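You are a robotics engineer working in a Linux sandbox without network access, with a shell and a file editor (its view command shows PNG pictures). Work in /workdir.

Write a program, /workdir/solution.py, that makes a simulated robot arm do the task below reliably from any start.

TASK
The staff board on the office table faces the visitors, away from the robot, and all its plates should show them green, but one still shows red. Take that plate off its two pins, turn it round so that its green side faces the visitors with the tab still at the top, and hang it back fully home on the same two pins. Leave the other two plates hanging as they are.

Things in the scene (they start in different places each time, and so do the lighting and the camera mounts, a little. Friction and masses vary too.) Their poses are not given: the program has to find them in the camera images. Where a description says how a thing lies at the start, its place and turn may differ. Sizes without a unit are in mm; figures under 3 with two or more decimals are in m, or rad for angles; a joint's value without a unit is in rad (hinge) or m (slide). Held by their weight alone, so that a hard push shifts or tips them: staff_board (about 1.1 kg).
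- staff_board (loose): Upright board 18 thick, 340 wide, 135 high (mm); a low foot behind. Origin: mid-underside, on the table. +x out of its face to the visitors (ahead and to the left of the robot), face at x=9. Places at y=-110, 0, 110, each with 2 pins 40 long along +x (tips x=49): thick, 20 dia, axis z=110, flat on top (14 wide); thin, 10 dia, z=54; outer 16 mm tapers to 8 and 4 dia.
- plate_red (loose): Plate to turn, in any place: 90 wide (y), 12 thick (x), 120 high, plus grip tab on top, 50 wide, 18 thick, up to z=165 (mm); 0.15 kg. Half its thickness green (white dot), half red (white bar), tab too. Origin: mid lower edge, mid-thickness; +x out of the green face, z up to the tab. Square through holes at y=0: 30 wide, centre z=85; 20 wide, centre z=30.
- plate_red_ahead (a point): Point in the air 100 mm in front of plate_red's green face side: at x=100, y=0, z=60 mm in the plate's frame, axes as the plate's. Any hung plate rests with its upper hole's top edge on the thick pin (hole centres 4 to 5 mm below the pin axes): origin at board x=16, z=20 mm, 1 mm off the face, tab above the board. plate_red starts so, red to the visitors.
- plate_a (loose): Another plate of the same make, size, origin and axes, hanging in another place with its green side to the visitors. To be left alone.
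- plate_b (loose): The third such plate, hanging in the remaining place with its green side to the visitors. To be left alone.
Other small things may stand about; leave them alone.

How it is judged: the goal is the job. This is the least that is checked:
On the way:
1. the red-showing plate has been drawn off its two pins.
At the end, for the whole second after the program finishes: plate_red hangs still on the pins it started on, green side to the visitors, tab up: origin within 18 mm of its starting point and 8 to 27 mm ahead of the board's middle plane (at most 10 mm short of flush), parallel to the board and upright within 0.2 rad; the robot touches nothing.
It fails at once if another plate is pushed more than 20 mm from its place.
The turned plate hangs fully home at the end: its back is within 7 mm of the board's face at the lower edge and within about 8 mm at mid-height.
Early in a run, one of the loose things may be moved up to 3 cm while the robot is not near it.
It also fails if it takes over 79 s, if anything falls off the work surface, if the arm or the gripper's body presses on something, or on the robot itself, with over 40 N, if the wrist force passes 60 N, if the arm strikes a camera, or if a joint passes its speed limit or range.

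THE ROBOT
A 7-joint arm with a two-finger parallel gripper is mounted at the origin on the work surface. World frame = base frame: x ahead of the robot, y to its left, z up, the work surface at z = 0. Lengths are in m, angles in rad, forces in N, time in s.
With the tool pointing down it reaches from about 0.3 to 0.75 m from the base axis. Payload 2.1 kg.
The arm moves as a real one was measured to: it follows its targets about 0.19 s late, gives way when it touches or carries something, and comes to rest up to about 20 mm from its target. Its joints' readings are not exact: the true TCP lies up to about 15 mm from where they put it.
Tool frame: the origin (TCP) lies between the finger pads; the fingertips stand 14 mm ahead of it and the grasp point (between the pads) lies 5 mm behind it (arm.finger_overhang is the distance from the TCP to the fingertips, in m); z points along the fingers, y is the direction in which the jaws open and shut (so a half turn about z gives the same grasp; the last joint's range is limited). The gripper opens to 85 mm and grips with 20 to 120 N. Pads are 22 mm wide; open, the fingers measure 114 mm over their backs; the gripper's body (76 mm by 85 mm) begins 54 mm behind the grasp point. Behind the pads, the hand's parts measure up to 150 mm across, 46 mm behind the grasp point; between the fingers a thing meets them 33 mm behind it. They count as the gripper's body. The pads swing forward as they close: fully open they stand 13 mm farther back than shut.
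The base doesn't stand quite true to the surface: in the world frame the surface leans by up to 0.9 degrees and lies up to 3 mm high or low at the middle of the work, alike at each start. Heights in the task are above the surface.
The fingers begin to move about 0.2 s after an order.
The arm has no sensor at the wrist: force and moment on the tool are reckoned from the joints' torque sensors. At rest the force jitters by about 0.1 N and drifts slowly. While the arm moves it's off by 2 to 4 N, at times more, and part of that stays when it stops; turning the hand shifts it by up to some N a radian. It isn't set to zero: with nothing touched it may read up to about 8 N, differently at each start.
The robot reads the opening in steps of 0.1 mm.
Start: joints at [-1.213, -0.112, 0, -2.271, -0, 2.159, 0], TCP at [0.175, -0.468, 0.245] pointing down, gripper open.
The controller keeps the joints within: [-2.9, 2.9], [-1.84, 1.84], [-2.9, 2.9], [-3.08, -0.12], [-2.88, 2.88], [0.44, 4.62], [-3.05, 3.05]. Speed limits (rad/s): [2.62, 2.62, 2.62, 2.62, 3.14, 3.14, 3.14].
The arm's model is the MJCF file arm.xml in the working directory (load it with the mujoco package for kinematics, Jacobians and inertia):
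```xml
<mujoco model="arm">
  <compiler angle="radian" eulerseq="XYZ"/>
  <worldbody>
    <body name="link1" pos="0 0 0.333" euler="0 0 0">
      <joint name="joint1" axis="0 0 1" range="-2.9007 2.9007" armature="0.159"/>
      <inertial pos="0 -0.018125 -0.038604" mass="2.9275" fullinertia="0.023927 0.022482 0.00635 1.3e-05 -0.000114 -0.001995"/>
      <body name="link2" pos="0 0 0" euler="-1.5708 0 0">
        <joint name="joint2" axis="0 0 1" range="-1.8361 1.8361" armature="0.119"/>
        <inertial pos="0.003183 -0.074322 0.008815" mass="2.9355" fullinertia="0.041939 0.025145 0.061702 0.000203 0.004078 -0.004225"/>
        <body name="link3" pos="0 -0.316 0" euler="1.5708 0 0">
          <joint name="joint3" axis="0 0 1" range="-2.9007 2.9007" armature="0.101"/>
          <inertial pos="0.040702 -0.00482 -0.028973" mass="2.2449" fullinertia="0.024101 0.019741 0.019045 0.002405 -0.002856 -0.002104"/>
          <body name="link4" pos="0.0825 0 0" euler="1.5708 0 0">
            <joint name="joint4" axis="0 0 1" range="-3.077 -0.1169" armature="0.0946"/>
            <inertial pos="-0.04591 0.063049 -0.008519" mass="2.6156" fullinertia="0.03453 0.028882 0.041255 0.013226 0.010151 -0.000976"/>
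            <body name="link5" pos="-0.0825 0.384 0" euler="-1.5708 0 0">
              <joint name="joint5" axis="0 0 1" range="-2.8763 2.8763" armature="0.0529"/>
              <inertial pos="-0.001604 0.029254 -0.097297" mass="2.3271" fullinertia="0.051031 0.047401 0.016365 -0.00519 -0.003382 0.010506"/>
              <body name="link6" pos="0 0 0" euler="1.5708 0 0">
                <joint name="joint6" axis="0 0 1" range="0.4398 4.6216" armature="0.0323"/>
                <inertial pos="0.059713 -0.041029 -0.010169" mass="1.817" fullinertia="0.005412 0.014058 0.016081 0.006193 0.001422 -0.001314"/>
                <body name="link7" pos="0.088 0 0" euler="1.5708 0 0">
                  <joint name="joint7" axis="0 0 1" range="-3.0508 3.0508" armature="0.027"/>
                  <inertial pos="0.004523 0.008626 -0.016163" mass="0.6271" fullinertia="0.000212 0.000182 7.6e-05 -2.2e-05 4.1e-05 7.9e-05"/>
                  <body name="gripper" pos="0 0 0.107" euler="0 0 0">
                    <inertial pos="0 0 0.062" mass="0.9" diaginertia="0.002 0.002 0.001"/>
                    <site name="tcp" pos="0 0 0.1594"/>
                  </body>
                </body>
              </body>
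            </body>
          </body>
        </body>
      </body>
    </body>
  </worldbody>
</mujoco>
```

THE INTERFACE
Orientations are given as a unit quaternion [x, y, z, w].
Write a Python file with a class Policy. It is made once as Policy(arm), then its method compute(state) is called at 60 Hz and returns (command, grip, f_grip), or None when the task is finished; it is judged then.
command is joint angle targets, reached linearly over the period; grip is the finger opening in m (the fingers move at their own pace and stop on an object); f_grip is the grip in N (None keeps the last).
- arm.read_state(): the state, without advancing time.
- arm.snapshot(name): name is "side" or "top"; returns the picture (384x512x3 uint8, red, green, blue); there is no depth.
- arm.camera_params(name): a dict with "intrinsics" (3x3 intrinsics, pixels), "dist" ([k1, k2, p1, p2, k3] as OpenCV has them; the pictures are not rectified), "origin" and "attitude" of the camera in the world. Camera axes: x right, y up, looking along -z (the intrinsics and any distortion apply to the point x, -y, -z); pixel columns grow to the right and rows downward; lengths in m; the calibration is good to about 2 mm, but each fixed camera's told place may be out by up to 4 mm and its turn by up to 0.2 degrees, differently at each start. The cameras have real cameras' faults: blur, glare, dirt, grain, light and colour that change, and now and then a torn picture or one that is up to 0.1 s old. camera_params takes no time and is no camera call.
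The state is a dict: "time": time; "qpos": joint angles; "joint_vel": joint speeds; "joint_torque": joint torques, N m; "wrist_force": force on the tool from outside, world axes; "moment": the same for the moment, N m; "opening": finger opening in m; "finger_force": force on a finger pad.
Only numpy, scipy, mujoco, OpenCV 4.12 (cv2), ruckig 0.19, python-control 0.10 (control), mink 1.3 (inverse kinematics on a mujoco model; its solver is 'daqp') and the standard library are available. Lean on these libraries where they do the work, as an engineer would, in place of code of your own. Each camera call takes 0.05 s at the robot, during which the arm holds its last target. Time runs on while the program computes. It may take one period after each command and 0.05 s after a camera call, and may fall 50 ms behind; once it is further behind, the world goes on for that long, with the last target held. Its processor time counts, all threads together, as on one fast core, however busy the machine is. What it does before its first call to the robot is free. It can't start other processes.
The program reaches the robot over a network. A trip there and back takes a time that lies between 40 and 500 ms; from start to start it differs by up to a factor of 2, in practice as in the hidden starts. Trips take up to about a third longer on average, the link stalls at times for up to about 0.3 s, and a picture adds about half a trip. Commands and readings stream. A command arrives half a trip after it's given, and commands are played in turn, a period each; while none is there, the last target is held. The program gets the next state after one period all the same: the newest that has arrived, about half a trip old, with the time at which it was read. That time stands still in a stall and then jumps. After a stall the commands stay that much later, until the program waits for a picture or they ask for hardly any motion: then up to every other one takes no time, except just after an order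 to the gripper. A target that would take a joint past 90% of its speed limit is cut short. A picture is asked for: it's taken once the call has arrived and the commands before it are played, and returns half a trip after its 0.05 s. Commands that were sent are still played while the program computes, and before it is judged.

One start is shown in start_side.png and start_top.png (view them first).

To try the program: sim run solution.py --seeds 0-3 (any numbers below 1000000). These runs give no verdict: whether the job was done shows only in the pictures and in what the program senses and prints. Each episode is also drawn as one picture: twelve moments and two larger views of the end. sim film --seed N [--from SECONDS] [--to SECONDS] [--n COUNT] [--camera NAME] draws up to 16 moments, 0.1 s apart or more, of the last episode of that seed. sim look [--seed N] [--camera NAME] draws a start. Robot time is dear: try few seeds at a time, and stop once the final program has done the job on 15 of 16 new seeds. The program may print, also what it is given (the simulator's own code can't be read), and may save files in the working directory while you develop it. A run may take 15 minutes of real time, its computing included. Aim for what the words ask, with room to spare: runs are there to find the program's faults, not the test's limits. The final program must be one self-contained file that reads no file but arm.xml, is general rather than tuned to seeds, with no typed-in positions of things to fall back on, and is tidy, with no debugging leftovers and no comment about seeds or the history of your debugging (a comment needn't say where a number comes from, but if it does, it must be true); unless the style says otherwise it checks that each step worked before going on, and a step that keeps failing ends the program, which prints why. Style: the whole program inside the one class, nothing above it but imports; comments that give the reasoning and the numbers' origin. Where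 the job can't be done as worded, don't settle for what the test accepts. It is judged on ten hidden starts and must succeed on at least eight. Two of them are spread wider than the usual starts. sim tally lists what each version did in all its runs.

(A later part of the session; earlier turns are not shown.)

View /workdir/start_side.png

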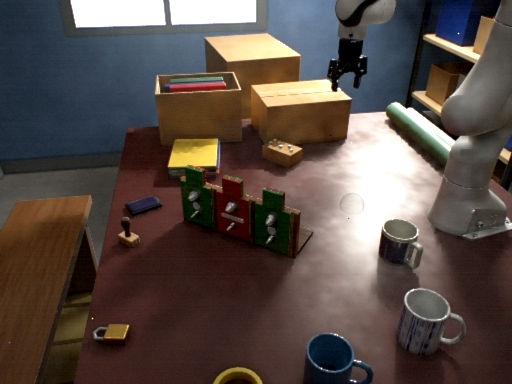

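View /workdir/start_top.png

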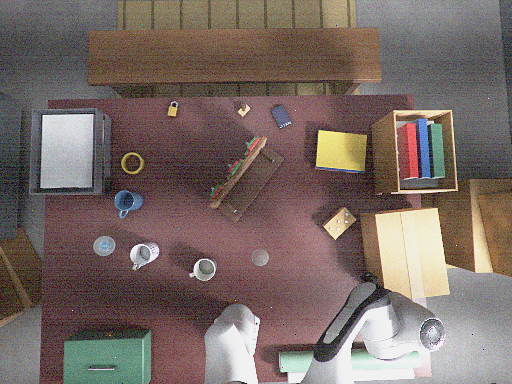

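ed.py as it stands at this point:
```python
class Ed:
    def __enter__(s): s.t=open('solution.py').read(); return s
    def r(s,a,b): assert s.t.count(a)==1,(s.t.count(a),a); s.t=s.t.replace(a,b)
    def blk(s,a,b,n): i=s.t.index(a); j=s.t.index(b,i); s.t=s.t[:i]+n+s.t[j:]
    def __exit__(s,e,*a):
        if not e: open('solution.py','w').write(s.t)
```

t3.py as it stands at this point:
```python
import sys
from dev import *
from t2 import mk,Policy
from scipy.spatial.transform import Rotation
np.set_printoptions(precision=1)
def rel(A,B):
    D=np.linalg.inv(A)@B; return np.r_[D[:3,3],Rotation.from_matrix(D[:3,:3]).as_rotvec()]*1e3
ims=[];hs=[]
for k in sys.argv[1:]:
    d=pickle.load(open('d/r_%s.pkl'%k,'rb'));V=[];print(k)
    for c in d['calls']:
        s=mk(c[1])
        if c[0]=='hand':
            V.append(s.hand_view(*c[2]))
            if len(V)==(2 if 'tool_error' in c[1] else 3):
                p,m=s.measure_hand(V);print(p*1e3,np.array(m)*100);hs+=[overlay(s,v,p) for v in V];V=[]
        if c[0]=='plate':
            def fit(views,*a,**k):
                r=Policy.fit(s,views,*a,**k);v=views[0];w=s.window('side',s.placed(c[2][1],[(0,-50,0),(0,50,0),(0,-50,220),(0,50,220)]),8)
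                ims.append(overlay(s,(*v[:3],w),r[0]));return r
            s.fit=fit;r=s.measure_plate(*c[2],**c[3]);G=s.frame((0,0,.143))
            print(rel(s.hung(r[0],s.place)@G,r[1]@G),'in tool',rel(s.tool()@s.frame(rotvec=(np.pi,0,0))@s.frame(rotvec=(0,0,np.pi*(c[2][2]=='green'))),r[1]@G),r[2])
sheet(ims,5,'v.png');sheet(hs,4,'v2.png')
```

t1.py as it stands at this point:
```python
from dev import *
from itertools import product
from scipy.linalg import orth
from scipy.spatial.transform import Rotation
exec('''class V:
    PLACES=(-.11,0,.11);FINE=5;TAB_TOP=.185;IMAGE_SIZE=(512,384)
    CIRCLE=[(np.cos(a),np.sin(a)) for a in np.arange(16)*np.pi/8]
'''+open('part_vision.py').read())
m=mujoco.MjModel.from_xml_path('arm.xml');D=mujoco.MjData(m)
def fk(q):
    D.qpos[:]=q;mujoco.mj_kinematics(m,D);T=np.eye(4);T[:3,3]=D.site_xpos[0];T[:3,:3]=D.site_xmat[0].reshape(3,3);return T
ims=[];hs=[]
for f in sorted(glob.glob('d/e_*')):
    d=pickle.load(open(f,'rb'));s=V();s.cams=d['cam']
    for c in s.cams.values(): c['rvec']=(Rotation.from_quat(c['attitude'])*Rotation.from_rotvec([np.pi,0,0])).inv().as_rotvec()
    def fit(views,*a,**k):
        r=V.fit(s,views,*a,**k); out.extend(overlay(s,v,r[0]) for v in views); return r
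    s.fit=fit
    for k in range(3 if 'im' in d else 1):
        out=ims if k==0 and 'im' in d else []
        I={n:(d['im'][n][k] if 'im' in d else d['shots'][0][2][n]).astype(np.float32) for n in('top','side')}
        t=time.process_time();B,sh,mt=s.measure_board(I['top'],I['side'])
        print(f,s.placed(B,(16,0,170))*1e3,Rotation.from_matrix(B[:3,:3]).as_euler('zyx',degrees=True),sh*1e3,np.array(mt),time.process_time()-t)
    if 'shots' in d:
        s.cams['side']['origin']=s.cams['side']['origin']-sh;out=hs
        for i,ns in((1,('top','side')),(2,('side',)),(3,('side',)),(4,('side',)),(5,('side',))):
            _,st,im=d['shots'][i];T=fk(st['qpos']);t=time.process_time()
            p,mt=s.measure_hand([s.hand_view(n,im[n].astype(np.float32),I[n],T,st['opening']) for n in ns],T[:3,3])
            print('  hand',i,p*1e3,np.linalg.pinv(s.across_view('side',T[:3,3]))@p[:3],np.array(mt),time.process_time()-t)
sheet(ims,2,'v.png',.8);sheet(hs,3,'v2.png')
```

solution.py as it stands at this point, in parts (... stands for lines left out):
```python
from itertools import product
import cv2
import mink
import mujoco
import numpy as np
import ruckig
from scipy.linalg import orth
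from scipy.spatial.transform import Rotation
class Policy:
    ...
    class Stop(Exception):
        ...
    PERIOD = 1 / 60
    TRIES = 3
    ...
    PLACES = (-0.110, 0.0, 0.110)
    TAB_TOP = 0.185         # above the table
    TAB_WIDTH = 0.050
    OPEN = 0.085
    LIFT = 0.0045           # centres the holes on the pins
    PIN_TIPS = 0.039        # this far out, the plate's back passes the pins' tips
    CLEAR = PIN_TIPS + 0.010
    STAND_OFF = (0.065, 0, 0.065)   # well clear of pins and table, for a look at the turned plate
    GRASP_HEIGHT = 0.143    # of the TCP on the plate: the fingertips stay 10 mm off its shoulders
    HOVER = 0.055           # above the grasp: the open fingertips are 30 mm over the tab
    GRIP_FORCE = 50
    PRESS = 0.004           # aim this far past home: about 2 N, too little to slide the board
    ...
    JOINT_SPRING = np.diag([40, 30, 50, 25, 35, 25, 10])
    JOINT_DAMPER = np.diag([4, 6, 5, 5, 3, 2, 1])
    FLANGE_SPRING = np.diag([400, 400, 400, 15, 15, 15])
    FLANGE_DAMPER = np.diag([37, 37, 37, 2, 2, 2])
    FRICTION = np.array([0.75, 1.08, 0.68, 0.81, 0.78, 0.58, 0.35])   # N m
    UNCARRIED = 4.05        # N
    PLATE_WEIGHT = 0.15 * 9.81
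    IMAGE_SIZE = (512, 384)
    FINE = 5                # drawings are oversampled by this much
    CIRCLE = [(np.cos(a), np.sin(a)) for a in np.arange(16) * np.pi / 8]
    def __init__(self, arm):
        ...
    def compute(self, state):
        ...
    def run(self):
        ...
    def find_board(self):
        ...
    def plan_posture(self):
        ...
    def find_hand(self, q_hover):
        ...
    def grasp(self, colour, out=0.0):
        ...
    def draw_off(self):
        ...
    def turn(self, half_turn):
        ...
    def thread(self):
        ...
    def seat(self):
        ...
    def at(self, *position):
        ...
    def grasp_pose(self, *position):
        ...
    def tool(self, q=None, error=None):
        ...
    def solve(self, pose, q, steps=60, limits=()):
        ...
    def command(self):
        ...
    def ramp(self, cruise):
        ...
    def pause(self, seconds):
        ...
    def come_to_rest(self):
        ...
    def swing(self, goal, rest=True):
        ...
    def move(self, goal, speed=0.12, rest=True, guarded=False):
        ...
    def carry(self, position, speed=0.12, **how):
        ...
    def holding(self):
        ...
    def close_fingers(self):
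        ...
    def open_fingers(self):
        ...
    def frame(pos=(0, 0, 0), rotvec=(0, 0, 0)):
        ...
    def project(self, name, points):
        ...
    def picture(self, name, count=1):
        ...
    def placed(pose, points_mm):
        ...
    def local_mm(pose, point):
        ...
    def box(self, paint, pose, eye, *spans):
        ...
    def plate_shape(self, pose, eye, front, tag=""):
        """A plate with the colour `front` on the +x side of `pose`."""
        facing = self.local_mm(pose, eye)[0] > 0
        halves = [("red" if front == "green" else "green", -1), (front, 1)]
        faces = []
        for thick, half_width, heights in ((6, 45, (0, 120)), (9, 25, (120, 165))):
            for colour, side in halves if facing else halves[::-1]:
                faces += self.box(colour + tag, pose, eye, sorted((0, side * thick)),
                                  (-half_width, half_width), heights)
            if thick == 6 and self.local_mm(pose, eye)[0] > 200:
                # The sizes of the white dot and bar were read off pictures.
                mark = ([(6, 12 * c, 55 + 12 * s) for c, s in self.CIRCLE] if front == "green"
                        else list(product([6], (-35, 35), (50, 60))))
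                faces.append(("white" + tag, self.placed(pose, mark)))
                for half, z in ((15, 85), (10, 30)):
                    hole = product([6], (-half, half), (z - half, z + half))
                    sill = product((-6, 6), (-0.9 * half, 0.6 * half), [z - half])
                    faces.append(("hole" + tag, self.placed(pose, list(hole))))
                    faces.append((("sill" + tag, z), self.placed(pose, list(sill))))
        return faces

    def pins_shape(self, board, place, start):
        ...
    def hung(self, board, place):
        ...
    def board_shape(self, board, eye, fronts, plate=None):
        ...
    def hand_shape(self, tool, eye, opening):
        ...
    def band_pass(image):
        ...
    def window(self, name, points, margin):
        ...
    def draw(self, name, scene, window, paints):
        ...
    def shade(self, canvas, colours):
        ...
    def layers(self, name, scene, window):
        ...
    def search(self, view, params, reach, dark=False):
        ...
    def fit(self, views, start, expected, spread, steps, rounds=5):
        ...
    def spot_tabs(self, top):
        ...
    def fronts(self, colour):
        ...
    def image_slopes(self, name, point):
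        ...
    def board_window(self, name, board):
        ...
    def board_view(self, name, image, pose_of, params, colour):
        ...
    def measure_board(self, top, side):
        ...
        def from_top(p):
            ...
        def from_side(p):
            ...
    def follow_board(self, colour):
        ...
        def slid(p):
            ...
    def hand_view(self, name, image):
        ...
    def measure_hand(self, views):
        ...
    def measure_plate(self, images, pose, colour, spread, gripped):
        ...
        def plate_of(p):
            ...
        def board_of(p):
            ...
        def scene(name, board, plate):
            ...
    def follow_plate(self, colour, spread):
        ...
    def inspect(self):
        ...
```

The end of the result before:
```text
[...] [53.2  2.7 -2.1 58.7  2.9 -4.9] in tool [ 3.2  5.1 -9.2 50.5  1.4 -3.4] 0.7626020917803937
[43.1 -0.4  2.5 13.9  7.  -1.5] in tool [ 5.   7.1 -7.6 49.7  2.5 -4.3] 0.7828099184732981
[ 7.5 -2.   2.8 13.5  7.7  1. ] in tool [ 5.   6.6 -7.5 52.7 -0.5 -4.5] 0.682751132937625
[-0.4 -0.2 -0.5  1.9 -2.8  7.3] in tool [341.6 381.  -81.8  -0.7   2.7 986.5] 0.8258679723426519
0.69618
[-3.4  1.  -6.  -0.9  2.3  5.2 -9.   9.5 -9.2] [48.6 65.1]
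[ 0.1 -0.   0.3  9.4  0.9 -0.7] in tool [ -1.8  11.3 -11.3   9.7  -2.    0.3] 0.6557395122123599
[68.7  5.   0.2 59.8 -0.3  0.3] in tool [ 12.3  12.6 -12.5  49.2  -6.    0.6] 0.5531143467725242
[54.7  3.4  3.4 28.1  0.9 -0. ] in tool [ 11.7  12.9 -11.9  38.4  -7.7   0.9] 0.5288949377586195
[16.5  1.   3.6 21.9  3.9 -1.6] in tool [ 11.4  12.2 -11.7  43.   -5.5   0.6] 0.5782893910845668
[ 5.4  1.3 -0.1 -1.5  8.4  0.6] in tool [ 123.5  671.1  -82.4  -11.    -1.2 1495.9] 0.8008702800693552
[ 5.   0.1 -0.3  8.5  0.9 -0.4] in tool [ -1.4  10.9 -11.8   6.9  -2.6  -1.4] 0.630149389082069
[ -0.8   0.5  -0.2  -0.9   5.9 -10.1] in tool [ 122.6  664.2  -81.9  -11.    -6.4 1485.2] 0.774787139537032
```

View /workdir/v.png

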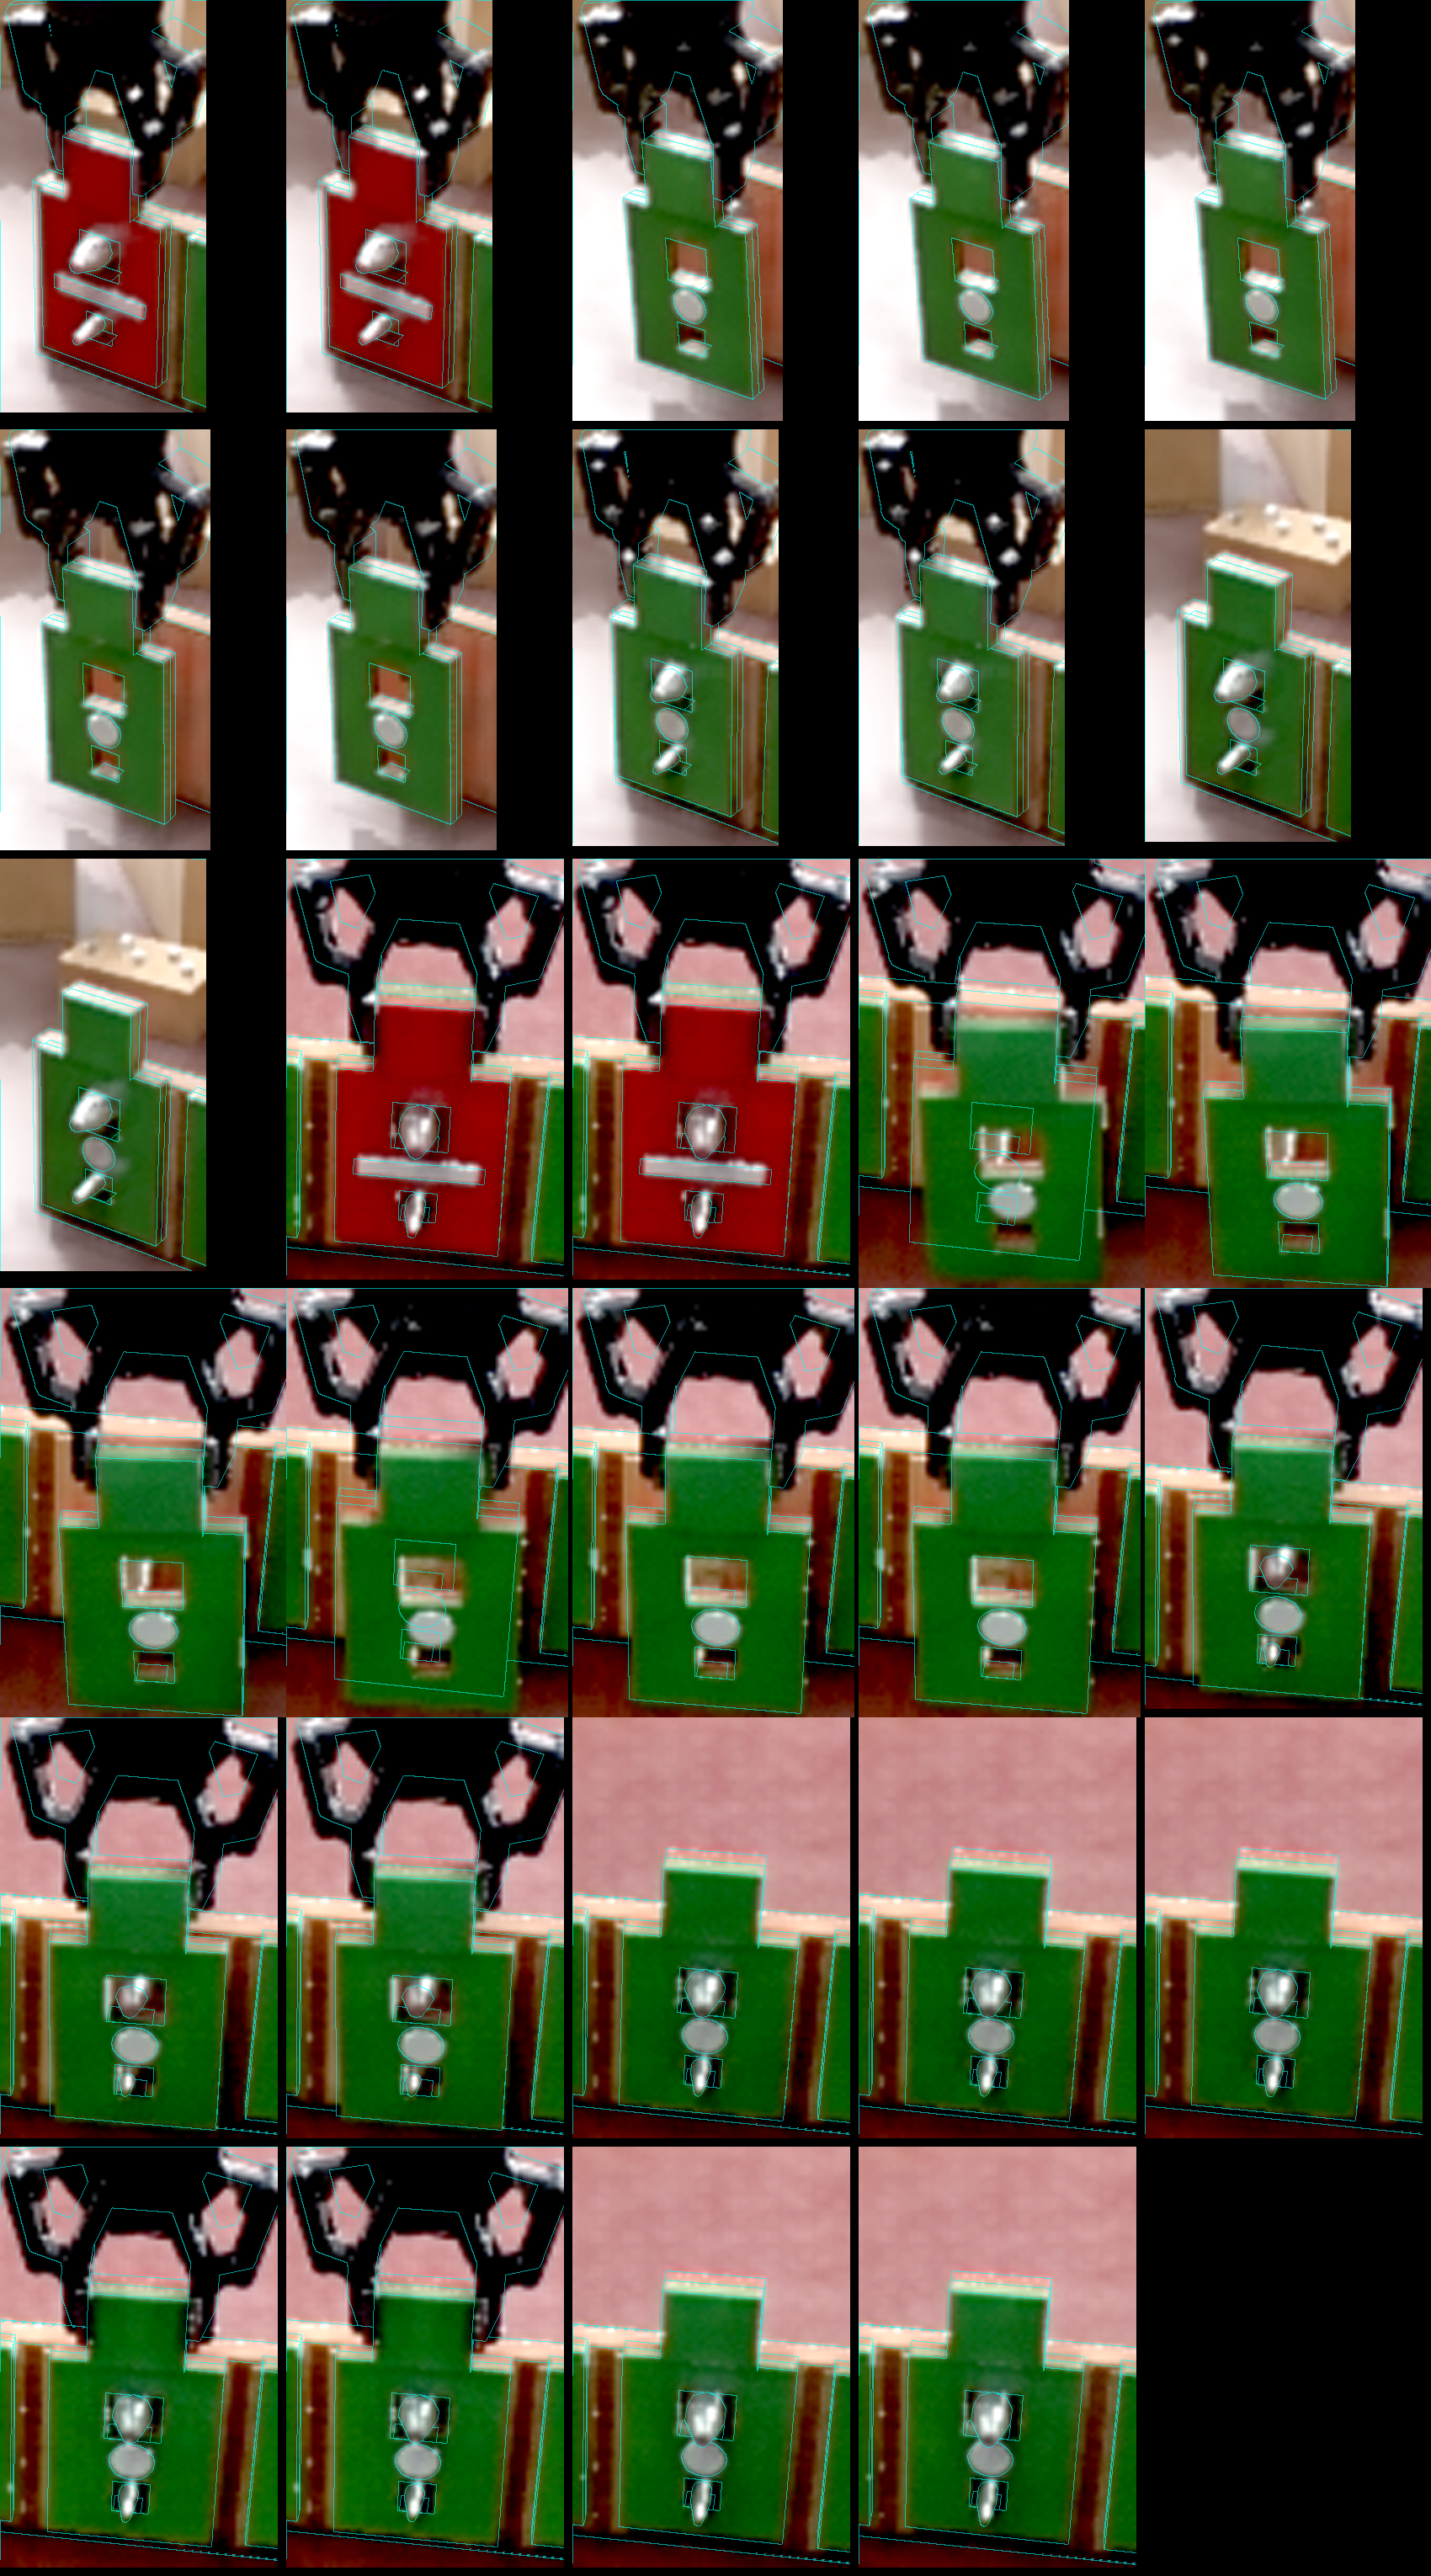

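```bash
cd /workdir; python - <<'E'
from ed import Ed
with Ed() as e:
    e.r('''                for half, z in ((15, 85), (10, 30)):
''','''                # Of a hole's floor, the eye sees a sliver that is skewed along its line of sight.
                skew = -12 * aside / ahead
                for half, z in ((15, 85), (10, 30)):
''')
    e.r("                    sill = product((-6, 6), (-0.9 * half, 0.6 * half), [z - half])\n",
"""                    sill = [(x, np.clip(y + dy, -half, half), z - half)
                            for x, dy in ((6, 0), (-6, skew)) for y in (-half, half)]
""")
    e.r("list(sill)","sill")
    e.r("        facing = self.local_mm(pose, eye)[0] > 0\n","        ahead, aside, _ = self.local_mm(pose, eye)\n")
    e.r("halves if facing else","halves if ahead > 0 else")
    e.r("self.local_mm(pose, eye)[0] > 200","ahead > 400")
s=open('t3.py').read()
s=s.replace("ims.append(overlay(s,(*v[:3],w),r[0]));return r","\n                if len(r[0])==3: ims.append(overlay(s,(*v[:3],w),r[0]))\n                return r").replace("sheet(hs,4","sheet(hs,3")
open('t3.py','w').write(s)
E
cat solution.py wrap.py > devsol.py; sim run devsol.py --seeds 1,4,13 | tee o.txt; python t3.py $(grep KEY o.txt | awk '{print $2}')
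```

View /workdir/v.png

View /workdir/v2.png

```text
seed 1: ran (45.12 s, 2.88 s of it while the program computed)
  peaks (forces smoothed over 0.04 s; joint_speed as a share of its limit): {'wrist_N': 3.6, 'joint_speed': 0.58}
  printed:
    1.1 board 1 [ 461.1  131.8    0.    16.   -10.3 1228.5] [ 4.  -3.7  2.8] [76.  77.5]
    6.7 rest err [-0.3  3.3 -3.9] [14.1  1.9  7.1] F [2.6 5.7 1.4] op 85.0
    10.8 rest err [-0.8 -1.3 -0.6] [2.5 3.8 1.1] F [ 6.7  4.3 -0.9] op 85.0
    11.1 hand [ -6.1   7.6  -3.5  -2.6  12.6 -10.9  -3.9  13.4 -13.2] [ -2.4 -11.1  12.4  30.8  -7.6  22. ] [45.6 51.9 65.5]
    11.9 follow [-0.  -0.   0.  -0.   0.  -0.2]
    14.5 rest err [-1.  -1.  -1.8] [ 3.   5.3 -0.4] F [ 6.4  5.6 -0.3] op 85.0
    16.7 plate [-0.1  0.7  0.3 15.3  0.5 -0.6] innov [-0.1  0.7  0.3 15.4  0.5 -0.3] board [-0.  -0.   0.3] 73 cpu 0.22
    18.1 rest err [-0.9 -0.   0.3] [2.8 3.2 0.5] F [ 6.6  6.  -2.8] op 49.3
    20.9 rest err [-0.1 -0.6 -0.5] [1.9 2.5 0.9] F [ 4.7  5.  -3.3] op 49.3
    26.7 rest err [-1.  -0.9 -3.7] [ 4.3  6.8 -0.3] F [-5.1  1.  -2.6] op 49.3
    27.0 plate [ 83.7   2.9  61.2  14.6 -18.   -1.2] innov [ 20.3   3.4   0.   10.3 -24.8  -1.2] board [ 0.  -0.  -0.1] 67 cpu 0.58
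    29.7 rest err [-1.3 -0.4 -1.8] [ 4.2  4.5 -1.1] F [-4.4  2.1 -1.9] op 49.3
    30.0 plate [46.6 -0.9  2.6 -2.   3.8 -1.6] innov [-0.9 -0.8  0.  -6.2 -0.8 -0. ] board [-0.1 -0.1  0.3] 69 cpu 0.18
    32.3 rest err [-1.2 -0.4 -0.1] [ 1.8  4.2 -0.2] F [-4.   2.8 -3. ] op 49.3
    34.5 rest err [-1.2 -0.1  0. ] [ 3.3  3.9 -0.7] F [-4.3  1.3 -2.7] op 49.3
    34.9 plate [ 6.1 -0.9  4.4  0.8  6.5 -2.4] innov [-0.3 -1.1 -0.  -2.5  2.5 -0.9] board [-0.1 -0.1  1. ] 75 cpu 0.17
    37.8 rest err [ 0.5 -0.2  0.5] [ 2.4  0.6 -1.1] F [-4.9  1.7 -0.5] op 49.3
    42.8 rest err [-0.1  0.  -3.1] [ 10.1  -4.4 -11.3] F [-2.3  9.2 -1.9] op 85.0
    43.4 plate [-0.8 -0.2 -0.   1.   5.1 -7.1] innov [-0.5 -0.1 -0.   0.9  5.1 -6.3] board [ 0.2 -0.1  1.9] 78 cpu 0.24
    Done: the plate hangs green side out, 0.2 mm off the board.
    KEY 0.69618
seed 4: ran (42.84 s, 3.15 s of it while the program computed)
  peaks (forces smoothed over 0.04 s; joint_speed as a share of its limit): {'wrist_N': 3.18, 'joint_speed': 0.58}
  printed:
    1.1 board 1 [628.1 -71.3   0.   17.  -14.6 877.4] [ 4.5  1.5 -2.6] [89.2 68.3]
    4.7 rest err [ 2.6  5.5 -6.6] [9.  3.2 5.8] F [-1.8 -0.4 -1. ] op 85.0
    8.7 rest err [-1.1  0.7  0.9] [1.3 4.2 1.3] F [ 3.4 -3.1 -1.3] op 85.0
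    9.0 hand [ -6.2   1.4  -1.1   7.9  10.6 -10.3  -2.   15.8   4.8] [-2.2 -6.9  8.4 12.2  4.4 10.1] [44.4 29.5 52.6]
    9.8 follow [ 0.1  0.1  0.   0.  -0.  -0.3]
    12.3 rest err [-0.8 -0.3 -1.2] [ 2.   3.8 -0.2] F [ 3.4 -3.3 -0.5] op 85.0
    14.4 plate [ 0.5  1.5 -0.9  4.4  1.1 -0.6] innov [-0.1  1.2 -0.9  4.4  1.1  0.1] board [-0.6 -0.3  0.8] 70 cpu 0.31
    16.1 rest err [ 0.1 -0.6  0.7] [0.5 1.5 1.3] F [ 2.3 -2.6 -1.8] op 49.4
    18.9 rest err [-0.1  0.1  0.9] [-0.   1.9  1.5] F [ 1.5 -3.8 -2.1] op 49.4
    24.8 rest err [-0.8 -0.3 -2.5] [ 1.8  5.3 -0. ] F [ 0.9  5.7 -2.1] op 49.4
    25.1 plate [ 68.6   7.2  61.6  57.6 -11.    0.7] innov [  4.3   6.9  -0.9  55.8 -16.3  -0.4] board [-1.1 -0.7 -0.5] 68 cpu 0.61
    27.7 rest err [-0.9  0.3 -0.9] [3.3 3.4 0.4] F [ 1.3  5.1 -0.1] op 49.4
    28.0 plate [48.6  1.3  3.6 -7.4  2.1  0.2] innov [  0.1   0.2   0.  -10.7  -1.2   0.3] board [-1.7 -1.2 -0.1] 69 cpu 0.30
    30.4 rest err [-0.7 -0.5  0.2] [ 2.   4.2 -0.3] F [ 1.   4.9 -3.2] op 49.4
    32.7 rest err [-0.7 -0.4  0.3] [ 2.1  4.2 -0.2] F [ 0.1  6.1 -3.1] op 49.4
    33.0 plate [ 6.5 -0.7  4.5 -0.8  1.9 -0.6] innov [ 0.2 -0.2 -0.2 -3.  -2.4 -0.1] board [-1.1 -0.9  0.1] 67 cpu 0.19
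    36.0 rest err [-0.6  0.6 -1.3] [4.5 3.6 0.6] F [ 0.2  5.6 -2. ] op 49.4
    40.5 rest err [-2.9  4.2  0.1] [ 2.9 -1.9  3.6] F [ 3.7  3.  -1.1] op 85.0
    41.1 plate [-0.9  1.7 -0.6  6.1  5.8 -0.5] innov [-0.1  2.  -0.6  6.1  5.8 -0.1] board [-0.4 -0.6  0.5] 79 cpu 0.30
    Done: the plate hangs green side out, 0.1 mm off the board.
    KEY 0.71191
seed 13: ran (44.45 s, 2.37 s of it while the program computed)
  peaks (forces smoothed over 0.04 s; joint_speed as a share of its limit): {'wrist_N': 3.23, 'joint_speed': 0.58}
  printed:
    1.2 board 1 [521.3 -18.2   0.    9.3  -0.5 952.2] [-3.5 -1.2  2.5] [84.7 78.3]
    6.2 rest err [-0.7 -0.6 -2.6] [-4.9 13.2 -4. ] F [ 1.8  4.9 -1. ] op 85.0
    10.7 rest err [-1.4 -0.1  0.8] [0.  4.6 1.5] F [ 4.8 -1.5  1.3] op 85.0
    11.0 hand [-0.4  2.4  2.4  5.5 12.7 -1.5 -4.9 18.9  5.5] [ 4.8 -6.4  6.1 18.7  5.7  7.4] [43.4 30.9 53.4]
    11.8 follow [ 0.1 -0.1  0.   0.   0.  -1. ]
    14.3 rest err [-0.6 -0.7 -1.7] [3.  4.  0.2] F [ 4.  -1.3  2.1] op 85.0
    16.5 plate [-0.  -0.1  0.1  2.9  1.1 -0.5] innov [-0.2 -0.2  0.1  2.9  1.1  0.2] board [-0.2 -0.1  0.7] 73 cpu 0.14
    17.9 rest err [-0.2 -0.4 -0.2] [1.9 2.3 1.1] F [ 4.4 -1.   0.3] op 49.5
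    20.6 rest err [ 0.  -0.2 -0.7] [1.8 2.5 1.3] F [ 3.6 -2.3  0.1] op 49.5
    26.7 rest err [-0.6 -0.5 -4.1] [ 4.3  6.2 -0.1] F [7.8 4.4 0.8] op 49.5
    27.1 plate [63.4  1.3 61.1 17.  14.5 -0.3] innov [-0.6  1.3  0.2 12.7  8.3 -0.4] board [-0.3 -0.2  0.5] 85 cpu 0.22
    29.3 rest err [-0.9 -0.  -2.4] [ 4.5  4.5 -0.7] F [ 7.8  3.  -0.1] op 49.5
    29.6 plate [47.5  0.2  2.2  1.3  6.5 -0. ] innov [-0.5 -0.3  0.2 -3.2  2.   0.5] board [-0.4 -0.3  0.3] 74 cpu 0.14
    31.9 rest err [-1.1 -0.1 -0.7] [3.2 5.1 0. ] F [8.2 3.1 0.2] op 49.5
    34.1 rest err [-1.1 -0.  -0.6] [3.4 5.  0. ] F [ 8.7  4.1 -0.1] op 49.5
    34.5 plate [  6.   -1.2   3.8 -11.4   7.5   0.1] innov [ -0.6  -1.5  -0.1 -14.8   2.5  -0.1] board [-0.4 -0.4  0.2] 70 cpu 0.23
    37.5 rest err [ 1.4 -0.1  0.9] [1.8 0.1 2.3] F [8.6 4.1 2.5] op 49.5
    42.1 rest err [-2.6  2.9 -3.4] [ 13.3  -4.1 -20. ] F [10.5  0.7  2.2] op 85.0
    42.8 plate [-0.7 -0.6 -0.2  0.2  4.3 -8.5] innov [-0.6 -0.3 -0.2  0.2  4.3 -7.3] board [-0.3 -0.   1.4] 79 cpu 0.22
    Done: the plate hangs green side out, 0.3 mm off the board.
    KEY 0.68321
seed 1 drawn, picture: /workdir/pics/film_11_1.png
seed 4 drawn, picture: /workdir/pics/film_11_4.png
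seed 13 drawn, picture: /workdir/pics/film_11_13.png
3 run
0.69618
[ -6.1   7.6  -3.5  -2.6  12.6 -10.9  -3.9  13.4 -13.2] [45.6 51.9 65.5]
[-0.  -0.5  0.3 15.3  0.5 -0.6] in tool [ 0.7  0.4  1.9 12.7 -4.   0.1] 0.733821681883541
[ 82.2   1.7  61.2  14.6 -18.   -1.2] in tool [ 17.5   2.2   1.8  -2.3 -20.8  -1. ] 0.6715832461929298
[46.9 -0.7  2.6 -2.   3.8 -1.6] in tool [ 16.5   1.9   1.8  -8.5 -21.6  -1.1] 0.6867005571783406
[ 6.6 -1.   4.4  0.8  6.5 -2.4] in tool [ 16.4   1.    1.8 -11.  -19.   -2. ] 0.7504347989529317
[-0.4 -0.2 -0.   1.   5.1 -7.1] in tool [ 144.3  652.3  -88.3  -38.2   12.2 1480.3] 0.7757280311340041
0.71191
[ -6.2   1.4  -1.1   7.9  10.6 -10.3  -2.   15.8   4.8] [44.4 29.5 52.6]
[ 0.6  1.1 -0.9  4.4  1.1 -0.6] in tool [ 0.5  1.5 -0.1  4.1 -1.6  0.3] 0.6980202039834698
[ 67.6   2.4  61.4  57.6 -11.    0.7] in tool [  2.4   0.7  -1.1  51.7 -14.7  -0.1] 0.6836636606126166
[48.7  1.9  3.6 -7.4  2.1  0.2] in tool [  2.4   1.8  -1.   41.  -15.9   0.1] 0.6869109778316053
[ 6.7 -0.7  4.5 -0.8  1.9 -0.6] in tool [  2.4   1.9  -1.2  38.1 -18.3  -0.1] 0.6724058784252441
[-0.4  1.1 -0.6  6.1  5.8 -0.5] in tool [ 359.5  502.2  -83.9   -2.    10.1 1124.7] 0.794041145033025
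0.68321
[-0.4  2.4  2.4  5.5 12.7 -1.5 -4.9 18.9  5.5] [43.4 30.9 53.4]
[ 0.1 -0.3  0.1  2.9  1.1 -0.5] in tool [ 0.1  0.1  1.6  0.2 -2.7 -0.9] 0.7319750559598154
[64.6 -0.1 61.1 17.  14.5 -0.3] in tool [-0.   0.2  1.8 12.6 11.  -1.2] 0.8526964960665671
[48.   0.1  2.2  1.3  6.5 -0. ] in tool [-0.4  0.2  1.9  9.4 13.  -0.7] 0.7356913453728581
[  6.6  -0.2   3.8 -11.4   7.5   0.1] in tool [-0.7 -0.1  1.8 -5.4 15.5 -0.8] 0.7012850792028117
[-0.4 -0.7 -0.2  0.2  4.3 -8.5] in tool [ 238.5  523.1  -85.2  -30.5   17.2 1186.9] 0.7881436599465735
```

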